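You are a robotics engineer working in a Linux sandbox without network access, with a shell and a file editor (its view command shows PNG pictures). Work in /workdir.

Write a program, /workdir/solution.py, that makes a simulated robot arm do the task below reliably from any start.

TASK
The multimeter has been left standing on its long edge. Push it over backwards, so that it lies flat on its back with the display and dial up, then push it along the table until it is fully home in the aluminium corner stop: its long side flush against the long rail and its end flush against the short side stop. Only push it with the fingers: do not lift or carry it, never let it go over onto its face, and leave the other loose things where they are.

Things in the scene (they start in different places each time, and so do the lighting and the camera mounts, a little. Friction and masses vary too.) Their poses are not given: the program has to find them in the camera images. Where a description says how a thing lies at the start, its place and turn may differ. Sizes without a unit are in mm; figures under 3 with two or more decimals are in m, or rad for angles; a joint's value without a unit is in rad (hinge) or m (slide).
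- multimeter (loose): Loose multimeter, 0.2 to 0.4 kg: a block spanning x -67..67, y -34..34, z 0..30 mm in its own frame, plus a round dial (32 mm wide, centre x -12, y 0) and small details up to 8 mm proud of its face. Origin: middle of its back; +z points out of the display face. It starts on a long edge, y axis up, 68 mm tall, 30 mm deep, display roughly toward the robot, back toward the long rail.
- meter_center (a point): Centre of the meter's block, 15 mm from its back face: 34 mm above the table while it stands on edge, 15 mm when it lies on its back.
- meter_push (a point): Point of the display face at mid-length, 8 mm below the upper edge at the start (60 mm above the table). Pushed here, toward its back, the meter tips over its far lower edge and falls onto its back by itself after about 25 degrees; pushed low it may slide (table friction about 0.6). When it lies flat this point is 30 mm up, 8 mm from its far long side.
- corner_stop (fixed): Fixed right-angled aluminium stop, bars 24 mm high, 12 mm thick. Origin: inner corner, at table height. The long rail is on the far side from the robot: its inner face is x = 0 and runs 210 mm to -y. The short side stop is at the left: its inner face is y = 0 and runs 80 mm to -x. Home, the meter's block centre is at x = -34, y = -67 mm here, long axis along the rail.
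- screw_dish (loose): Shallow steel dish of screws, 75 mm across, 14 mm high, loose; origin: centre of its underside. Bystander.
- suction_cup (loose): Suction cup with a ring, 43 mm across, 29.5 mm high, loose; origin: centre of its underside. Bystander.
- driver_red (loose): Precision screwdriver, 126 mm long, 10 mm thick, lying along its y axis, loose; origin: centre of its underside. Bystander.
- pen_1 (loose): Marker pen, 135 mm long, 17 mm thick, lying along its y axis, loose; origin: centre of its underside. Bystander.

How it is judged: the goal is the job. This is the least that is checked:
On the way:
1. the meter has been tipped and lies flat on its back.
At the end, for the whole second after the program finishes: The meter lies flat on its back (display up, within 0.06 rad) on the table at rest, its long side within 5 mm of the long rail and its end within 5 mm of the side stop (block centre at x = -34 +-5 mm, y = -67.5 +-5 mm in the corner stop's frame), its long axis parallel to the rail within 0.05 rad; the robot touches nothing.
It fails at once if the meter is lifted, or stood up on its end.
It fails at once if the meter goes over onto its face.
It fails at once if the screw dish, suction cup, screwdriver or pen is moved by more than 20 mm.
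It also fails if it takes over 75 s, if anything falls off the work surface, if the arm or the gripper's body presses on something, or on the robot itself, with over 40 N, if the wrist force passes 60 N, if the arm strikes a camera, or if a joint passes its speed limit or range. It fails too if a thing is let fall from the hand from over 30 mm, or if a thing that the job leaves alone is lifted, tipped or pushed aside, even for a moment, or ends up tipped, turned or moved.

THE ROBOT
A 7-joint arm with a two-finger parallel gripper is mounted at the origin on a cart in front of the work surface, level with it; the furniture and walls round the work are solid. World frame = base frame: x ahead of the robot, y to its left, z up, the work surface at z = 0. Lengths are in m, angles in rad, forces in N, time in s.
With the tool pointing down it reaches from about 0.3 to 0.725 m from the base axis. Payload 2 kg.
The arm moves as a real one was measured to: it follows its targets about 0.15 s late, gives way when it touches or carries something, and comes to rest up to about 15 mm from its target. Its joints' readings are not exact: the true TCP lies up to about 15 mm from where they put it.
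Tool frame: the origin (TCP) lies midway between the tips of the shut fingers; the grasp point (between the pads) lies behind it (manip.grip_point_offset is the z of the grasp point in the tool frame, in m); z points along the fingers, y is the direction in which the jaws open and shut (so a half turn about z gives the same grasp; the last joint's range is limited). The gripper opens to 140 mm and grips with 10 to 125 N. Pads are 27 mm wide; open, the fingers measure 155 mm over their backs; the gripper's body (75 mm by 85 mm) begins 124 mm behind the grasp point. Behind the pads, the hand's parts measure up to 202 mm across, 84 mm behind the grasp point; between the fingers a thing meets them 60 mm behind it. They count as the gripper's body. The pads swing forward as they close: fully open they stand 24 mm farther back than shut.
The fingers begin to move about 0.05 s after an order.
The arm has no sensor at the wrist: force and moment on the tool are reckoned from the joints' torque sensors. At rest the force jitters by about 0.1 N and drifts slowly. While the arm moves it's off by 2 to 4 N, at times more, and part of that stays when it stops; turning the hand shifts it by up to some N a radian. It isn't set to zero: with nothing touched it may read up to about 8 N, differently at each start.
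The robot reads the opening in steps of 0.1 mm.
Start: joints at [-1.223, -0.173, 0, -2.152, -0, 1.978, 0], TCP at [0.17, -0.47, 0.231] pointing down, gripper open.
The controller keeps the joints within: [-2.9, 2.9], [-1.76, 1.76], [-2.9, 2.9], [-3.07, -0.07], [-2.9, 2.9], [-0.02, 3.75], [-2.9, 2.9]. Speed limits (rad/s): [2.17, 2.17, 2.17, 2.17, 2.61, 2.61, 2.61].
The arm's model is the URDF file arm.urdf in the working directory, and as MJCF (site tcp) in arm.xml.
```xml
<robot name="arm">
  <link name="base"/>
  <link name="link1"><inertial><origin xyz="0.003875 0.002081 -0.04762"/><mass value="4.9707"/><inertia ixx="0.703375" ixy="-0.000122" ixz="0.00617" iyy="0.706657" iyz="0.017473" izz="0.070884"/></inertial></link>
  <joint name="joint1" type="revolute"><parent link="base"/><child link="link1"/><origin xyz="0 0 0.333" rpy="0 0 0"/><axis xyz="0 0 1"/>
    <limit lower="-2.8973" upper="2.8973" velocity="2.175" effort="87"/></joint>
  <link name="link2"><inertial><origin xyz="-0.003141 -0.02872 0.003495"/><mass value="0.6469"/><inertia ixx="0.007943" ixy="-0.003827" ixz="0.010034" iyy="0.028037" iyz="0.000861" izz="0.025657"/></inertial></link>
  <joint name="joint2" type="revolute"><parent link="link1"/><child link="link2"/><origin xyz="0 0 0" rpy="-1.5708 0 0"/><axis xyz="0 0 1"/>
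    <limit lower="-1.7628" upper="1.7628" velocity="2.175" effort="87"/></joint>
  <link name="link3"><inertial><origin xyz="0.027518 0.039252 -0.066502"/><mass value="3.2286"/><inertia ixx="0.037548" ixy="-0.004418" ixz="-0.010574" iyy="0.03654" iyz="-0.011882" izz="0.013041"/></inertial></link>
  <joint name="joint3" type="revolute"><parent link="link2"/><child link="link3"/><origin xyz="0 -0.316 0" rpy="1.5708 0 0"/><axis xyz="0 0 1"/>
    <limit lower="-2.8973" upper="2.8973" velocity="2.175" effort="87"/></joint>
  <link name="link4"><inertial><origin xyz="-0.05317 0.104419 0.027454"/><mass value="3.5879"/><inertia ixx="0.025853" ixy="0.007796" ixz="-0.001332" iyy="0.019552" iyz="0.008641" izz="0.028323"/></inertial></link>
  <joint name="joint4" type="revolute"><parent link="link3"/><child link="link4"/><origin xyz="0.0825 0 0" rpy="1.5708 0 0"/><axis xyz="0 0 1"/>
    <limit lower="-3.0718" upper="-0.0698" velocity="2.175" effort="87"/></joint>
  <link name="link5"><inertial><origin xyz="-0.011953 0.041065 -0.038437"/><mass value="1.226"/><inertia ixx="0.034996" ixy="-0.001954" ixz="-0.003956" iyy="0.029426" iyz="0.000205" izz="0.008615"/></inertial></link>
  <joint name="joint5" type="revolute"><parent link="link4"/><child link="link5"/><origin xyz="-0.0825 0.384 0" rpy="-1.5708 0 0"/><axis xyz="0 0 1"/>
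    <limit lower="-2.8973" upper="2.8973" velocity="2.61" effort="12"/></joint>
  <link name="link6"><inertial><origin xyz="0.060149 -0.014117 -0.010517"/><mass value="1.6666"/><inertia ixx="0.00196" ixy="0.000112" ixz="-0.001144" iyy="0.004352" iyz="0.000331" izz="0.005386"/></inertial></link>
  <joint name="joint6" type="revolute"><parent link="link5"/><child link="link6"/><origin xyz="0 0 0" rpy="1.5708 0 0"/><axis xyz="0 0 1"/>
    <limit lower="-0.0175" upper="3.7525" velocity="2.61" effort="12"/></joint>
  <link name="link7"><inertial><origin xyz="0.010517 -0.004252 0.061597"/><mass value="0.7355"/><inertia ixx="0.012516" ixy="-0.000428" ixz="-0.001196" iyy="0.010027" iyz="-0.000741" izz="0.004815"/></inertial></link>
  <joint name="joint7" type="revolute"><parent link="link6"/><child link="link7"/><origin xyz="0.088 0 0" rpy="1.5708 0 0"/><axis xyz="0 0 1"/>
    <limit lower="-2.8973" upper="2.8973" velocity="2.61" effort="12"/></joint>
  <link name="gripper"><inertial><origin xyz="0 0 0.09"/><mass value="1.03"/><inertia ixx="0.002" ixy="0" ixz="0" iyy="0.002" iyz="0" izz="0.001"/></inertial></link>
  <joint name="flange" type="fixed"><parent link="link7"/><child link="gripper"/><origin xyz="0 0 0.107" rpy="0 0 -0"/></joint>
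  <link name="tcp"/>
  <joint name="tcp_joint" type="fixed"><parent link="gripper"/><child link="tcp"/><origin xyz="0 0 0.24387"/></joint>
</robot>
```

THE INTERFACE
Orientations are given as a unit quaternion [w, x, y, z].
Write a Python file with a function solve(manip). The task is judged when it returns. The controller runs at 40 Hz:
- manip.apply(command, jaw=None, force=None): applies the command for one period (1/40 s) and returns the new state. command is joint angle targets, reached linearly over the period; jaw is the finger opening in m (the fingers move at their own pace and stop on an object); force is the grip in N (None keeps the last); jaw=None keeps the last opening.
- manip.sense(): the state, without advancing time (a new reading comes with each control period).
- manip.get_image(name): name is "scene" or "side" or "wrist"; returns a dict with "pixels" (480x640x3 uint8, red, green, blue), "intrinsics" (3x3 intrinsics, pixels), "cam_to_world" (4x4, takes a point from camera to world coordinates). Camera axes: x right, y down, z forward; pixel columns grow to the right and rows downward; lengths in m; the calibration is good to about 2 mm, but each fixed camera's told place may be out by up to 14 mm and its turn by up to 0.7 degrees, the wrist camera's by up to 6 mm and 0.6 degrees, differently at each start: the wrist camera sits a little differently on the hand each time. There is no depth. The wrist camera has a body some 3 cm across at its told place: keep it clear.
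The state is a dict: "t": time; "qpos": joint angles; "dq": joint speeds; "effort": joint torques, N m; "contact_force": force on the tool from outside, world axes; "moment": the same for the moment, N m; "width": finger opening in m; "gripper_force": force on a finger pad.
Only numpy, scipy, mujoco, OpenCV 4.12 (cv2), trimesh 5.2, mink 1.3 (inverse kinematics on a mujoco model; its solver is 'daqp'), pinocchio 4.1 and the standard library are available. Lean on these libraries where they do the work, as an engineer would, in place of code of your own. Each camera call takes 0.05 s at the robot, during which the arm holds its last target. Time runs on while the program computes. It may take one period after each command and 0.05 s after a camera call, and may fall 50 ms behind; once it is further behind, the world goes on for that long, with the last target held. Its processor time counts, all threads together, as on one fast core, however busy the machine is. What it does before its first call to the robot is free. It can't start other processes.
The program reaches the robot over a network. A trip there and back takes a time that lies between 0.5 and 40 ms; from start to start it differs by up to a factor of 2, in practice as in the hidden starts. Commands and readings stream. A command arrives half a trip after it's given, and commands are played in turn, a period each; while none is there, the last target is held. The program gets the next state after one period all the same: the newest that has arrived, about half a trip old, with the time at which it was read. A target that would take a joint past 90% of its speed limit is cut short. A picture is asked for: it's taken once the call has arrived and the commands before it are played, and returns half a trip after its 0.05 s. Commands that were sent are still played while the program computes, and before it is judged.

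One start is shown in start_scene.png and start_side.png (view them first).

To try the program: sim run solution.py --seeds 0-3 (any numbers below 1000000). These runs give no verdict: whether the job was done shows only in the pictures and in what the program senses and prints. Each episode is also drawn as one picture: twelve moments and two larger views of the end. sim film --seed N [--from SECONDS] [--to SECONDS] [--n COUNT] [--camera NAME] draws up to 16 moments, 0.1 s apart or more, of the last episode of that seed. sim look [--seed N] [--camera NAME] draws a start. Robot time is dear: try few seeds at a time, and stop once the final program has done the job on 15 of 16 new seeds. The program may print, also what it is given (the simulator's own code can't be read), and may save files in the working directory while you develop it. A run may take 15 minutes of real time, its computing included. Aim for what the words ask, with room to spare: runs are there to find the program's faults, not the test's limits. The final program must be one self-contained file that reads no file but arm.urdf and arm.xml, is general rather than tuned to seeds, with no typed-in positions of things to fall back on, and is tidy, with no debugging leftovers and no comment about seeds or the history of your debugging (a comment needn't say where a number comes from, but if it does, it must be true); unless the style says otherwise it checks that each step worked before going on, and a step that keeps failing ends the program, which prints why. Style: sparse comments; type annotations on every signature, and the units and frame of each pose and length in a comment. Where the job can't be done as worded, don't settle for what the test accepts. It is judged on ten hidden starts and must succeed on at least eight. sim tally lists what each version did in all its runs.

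```bash
cd /workdir; ls -la; cat arm.xml; sim --help; nproc
```

View /workdir/start_scene.png

View /workdir/start_side.png

```text
total 948
drwxr-xr-x  3 agent agent   4096 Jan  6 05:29 .
drwxr-xr-x 23 root  root    4096 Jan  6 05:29 ..
-rw-r--r--  1 agent agent   3564 Jan  1  1970 arm.urdf
-rw-r--r--  1 agent agent   2537 Jan  1  1970 arm.xml
drwxr-xr-x  2 agent agent   4096 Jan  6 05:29 pics
-rw-r--r--  1 agent agent 430731 Jan  1  1970 start_scene.png
-rw-r--r--  1 agent agent 512854 Jan  1  1970 start_side.png
<mujoco model="arm">
  <compiler angle="radian" eulerseq="XYZ"/>
  <worldbody>
    <body name="link1" pos="0 0 0.333" euler="0 0 0">
      <joint name="joint1" axis="0 0 1" range="-2.8973 2.8973" armature="0.135"/>
      <inertial pos="0.003875 0.002081 -0.04762" mass="4.9707" fullinertia="0.703375 0.706657 0.070884 -0.000122 0.00617 0.017473"/>
      <body name="link2" pos="0 0 0" euler="-1.5708 0 0">
        <joint name="joint2" axis="0 0 1" range="-1.7628 1.7628" armature="0.271"/>
        <inertial pos="-0.003141 -0.02872 0.003495" mass="0.6469" fullinertia="0.007943 0.028037 0.025657 -0.003827 0.010034 0.000861"/>
        <body name="link3" pos="0 -0.316 0" euler="1.5708 0 0">
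          <joint name="joint3" axis="0 0 1" range="-2.8973 2.8973" armature="0.0984"/>
          <inertial pos="0.027518 0.039252 -0.066502" mass="3.2286" fullinertia="0.037548 0.03654 0.013041 -0.004418 -0.010574 -0.011882"/>
          <body name="link4" pos="0.0825 0 0" euler="1.5708 0 0">
            <joint name="joint4" axis="0 0 1" range="-3.0718 -0.0698" armature="0.0771"/>
            <inertial pos="-0.05317 0.104419 0.027454" mass="3.5879" fullinertia="0.025853 0.019552 0.028323 0.007796 -0.001332 0.008641"/>
            <body name="link5" pos="-0.0825 0.384 0" euler="-1.5708 0 0">
              <joint name="joint5" axis="0 0 1" range="-2.8973 2.8973" armature="0.0378"/>
              <inertial pos="-0.011953 0.041065 -0.038437" mass="1.226" fullinertia="0.034996 0.029426 0.008615 -0.001954 -0.003956 0.000205"/>
              <body name="link6" pos="0 0 0" euler="1.5708 0 0">
                <joint name="joint6" axis="0 0 1" range="-0.0175 3.7525" armature="0.0402"/>
                <inertial pos="0.060149 -0.014117 -0.010517" mass="1.6666" fullinertia="0.00196 0.004352 0.005386 0.000112 -0.001144 0.000331"/>
                <body name="link7" pos="0.088 0 0" euler="1.5708 0 0">
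                  <joint name="joint7" axis="0 0 1" range="-2.8973 2.8973" armature="0.0228"/>
                  <inertial pos="0.010517 -0.004252 0.061597" mass="0.7355" fullinertia="0.012516 0.010027 0.004815 -0.000428 -0.001196 -0.000741"/>
                  <body name="gripper" pos="0 0 0.107" euler="0 0 -0">
                    <inertial pos="0 0 0.090" mass="1.03" diaginertia="0.002 0.002 0.001"/>
                    <site name="tcp" pos="0 0 0.24387"/>
                  </body>
                </body>
              </body>
            </body>
          </body>
        </body>
      </body>
    </body>
  </worldbody>
</mujoco>usage: sim [-h] {run,look,film,tally} ...

positional arguments:
  {run,look,film,tally}

options:
  -h, --help            show this help message and exit
4
```

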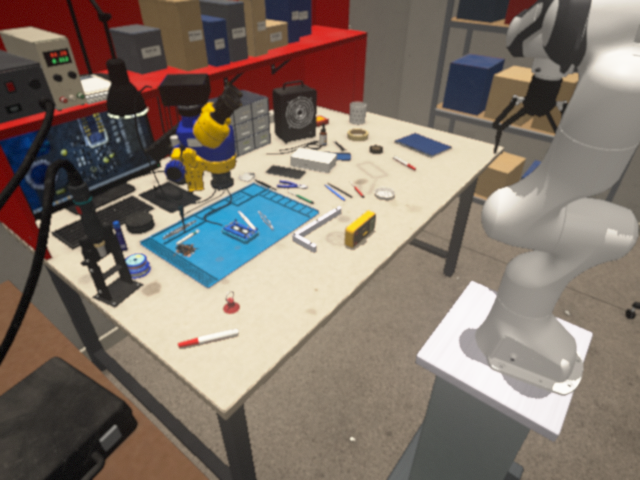

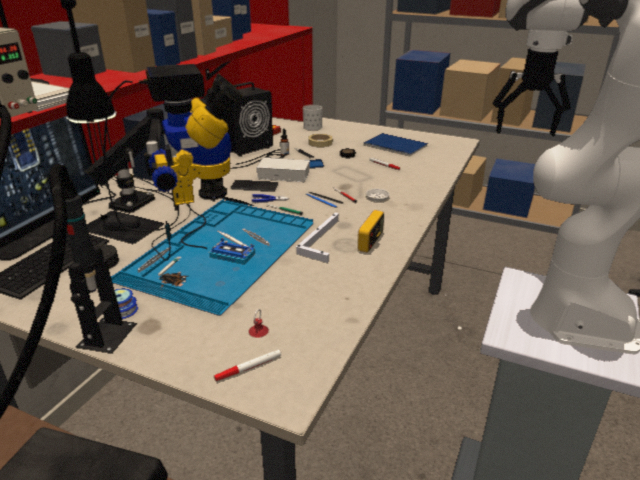

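```bash
cd /workdir; for c in run look film tally; do sim $c --help; done; ls pics; sim look --seed 1 --camera wrist; sim look --seed 1;  sim look --seed 2; ls pics; python -c "import matplotlib" ; python -V
```

```text
usage: sim run [-h] [--seeds SEEDS] [--film] program

positional arguments:
  program

options:
  -h, --help     show this help message and exit
  --seeds SEEDS
  --film
usage: sim look [-h] [--seed SEED] [--camera CAMERA]

options:
  -h, --help       show this help message and exit
  --seed SEED
  --camera CAMERA
usage: sim film [-h] [--seed SEED] [--from START] [--to STOP] [--n N]
                [--camera CAMERA]

options:
  -h, --help       show this help message and exit
  --seed SEED
  --from START
  --to STOP
  --n N
  --camera CAMERA
usage: sim tally [-h] [program]

positional arguments:
  program

options:
  -h, --help  show this help message and exit
picture: /workdir/pics/look_1.png
picture: /workdir/pics/look_2.png
picture: /workdir/pics/look_3.png
look_1.png
look_2.png
look_3.png
Python 3.13.15
Traceback (most recent call last):
  File "<string>", line 1, in <module>
    import matplotlib
ModuleNotFoundError: No module named 'matplotlib'
```

View /workdir/pics/look_1.png

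View /workdir/pics/look_2.png

View /workdir/pics/look_3.png

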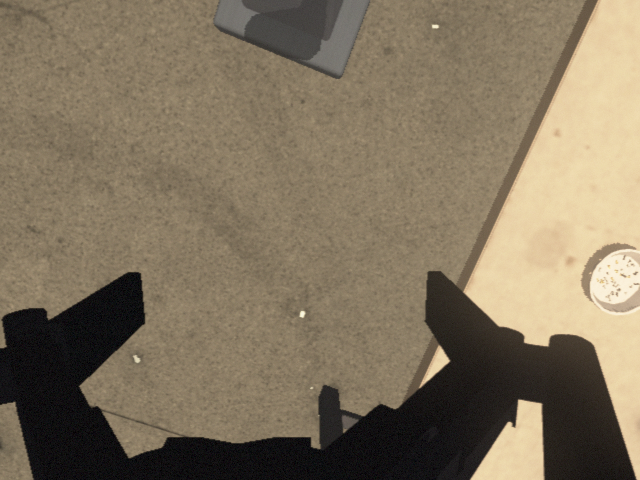

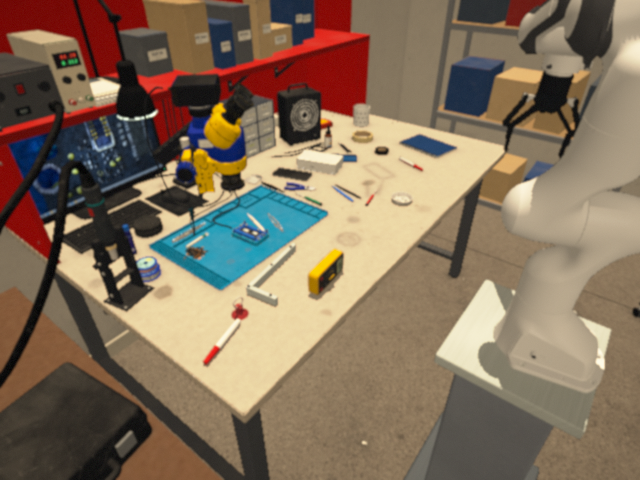

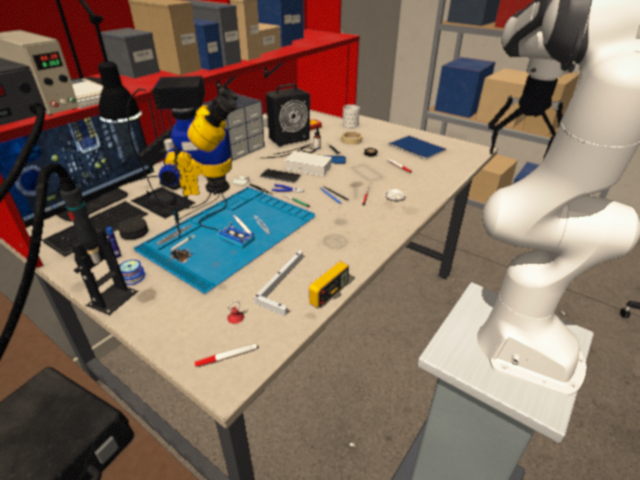

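```bash
cd /workdir; mkdir -p dev; cat > dev/p0.py <<'E'
import numpy as np, pickle, time
def solve(manip):
    s=manip.sense(); print(s, manip.grip_point_offset, [a for a in dir(manip) if not a.startswith('_')])
    d={n:manip.get_image(n) for n in ('scene','side','wrist')}
    for n in d: print(n,d[n]['intrinsics'],d[n]['cam_to_world'], d[n].keys())
    d['s']=s
    pickle.dump(d,open(f'/workdir/dev/start_{time.time_ns()}.pkl','wb'))
E
sim run dev/p0.py --seeds 0; ls dev pics
```

```text
seed 0: ran (1.49 s)
  peaks (forces smoothed over 0.04 s; joint_speed as a share of its limit): {'wrist_N': 0.04, 'joint_speed': 0.0}
  printed:
    {'t': 0.0, 'qpos': array([-1.22301764e+00, -1.70748351e-01,  3.35250995e-05, -2.15154604e+00,
           -1.54594243e-07,  1.97845220e+00,  3.29686107e-05]), 'dq': array([-3.01808872e-03, -1.30253809e-03, -2.91513244e-03,  6.96672969e-05,
            1.17397499e-03,  5.13984231e-03,  5.18417811e-04]), 'effort': array([-1.41603292e+00, -2.78560947e+01, -1.58072584e+00,  2.59695071e+01,
            2.40784436e-01,  3.17603133e+00,  2.37875200e-02]), 'contact_force': array([ 2.1659029 ,  1.80059286, -2.86530175]), 'moment': array([ 0.28100598, -0.2239021 ,  0.07048442]), 'gripper_force': 0.0, 'width': 0.14003900000000002} -0.0188 ['Unreachable', 'apply', 'get_image', 'grip_point_offset', 'sense']
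    scene [[421.18137834   0.         320.72523045]
     [  0.         421.18137834 235.89887513]
     [  0.           0.           1.        ]] [[-0.8226549  -0.3133427   0.47439991 -0.03722053]
     [-0.56813316  0.48467016 -0.66507109  0.77569309]
     [-0.02153231 -0.81664631 -0.57673665  0.74432466]
     [ 0.          0.          0.          1.        ]] dict_keys(['pixels', 'intrinsics', 'cam_to_world'])
    side [[532.03765162   0.         324.92969322]
     [  0.         532.03765162 239.28449965]
     [  0.           0.           1.        ]] [[-0.91931908 -0.18757933  0.34592836  0.08338714]
     [-0.39340809  0.45839474 -0.79693433  1.05565949]
     [-0.00908334 -0.86872795 -0.49520625  0.71456201]
     [ 0.          0.          0.          1.        ]] dict_keys(['pixels', 'intrinsics', 'cam_to_world'])
    wrist [[420.59484867   0.         319.8301571 ]
     [  0.         420.59484867 240.50995532]
     [  0.           0.           1.        ]] [[ 9.40100113e-01  3.33949773e-01  6.84786649e-02  1.61422407e-01]
     [ 3.40898432e-01 -9.21051340e-01 -1.88288841e-01 -4.02612437e-01]
     [ 1.93350575e-04  2.00354630e-01 -9.79723423e-01  4.53276796e-01]
     [ 0.00000000e+00  0.00000000e+00  0.00000000e+00  1.00000000e+00]] dict_keys(['pixels', 'intrinsics', 'cam_to_world'])
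1 run
dev:
p0.py
start_1799213410804766437.pkl

pics:
look_1.png
look_2.png
look_3.png
```

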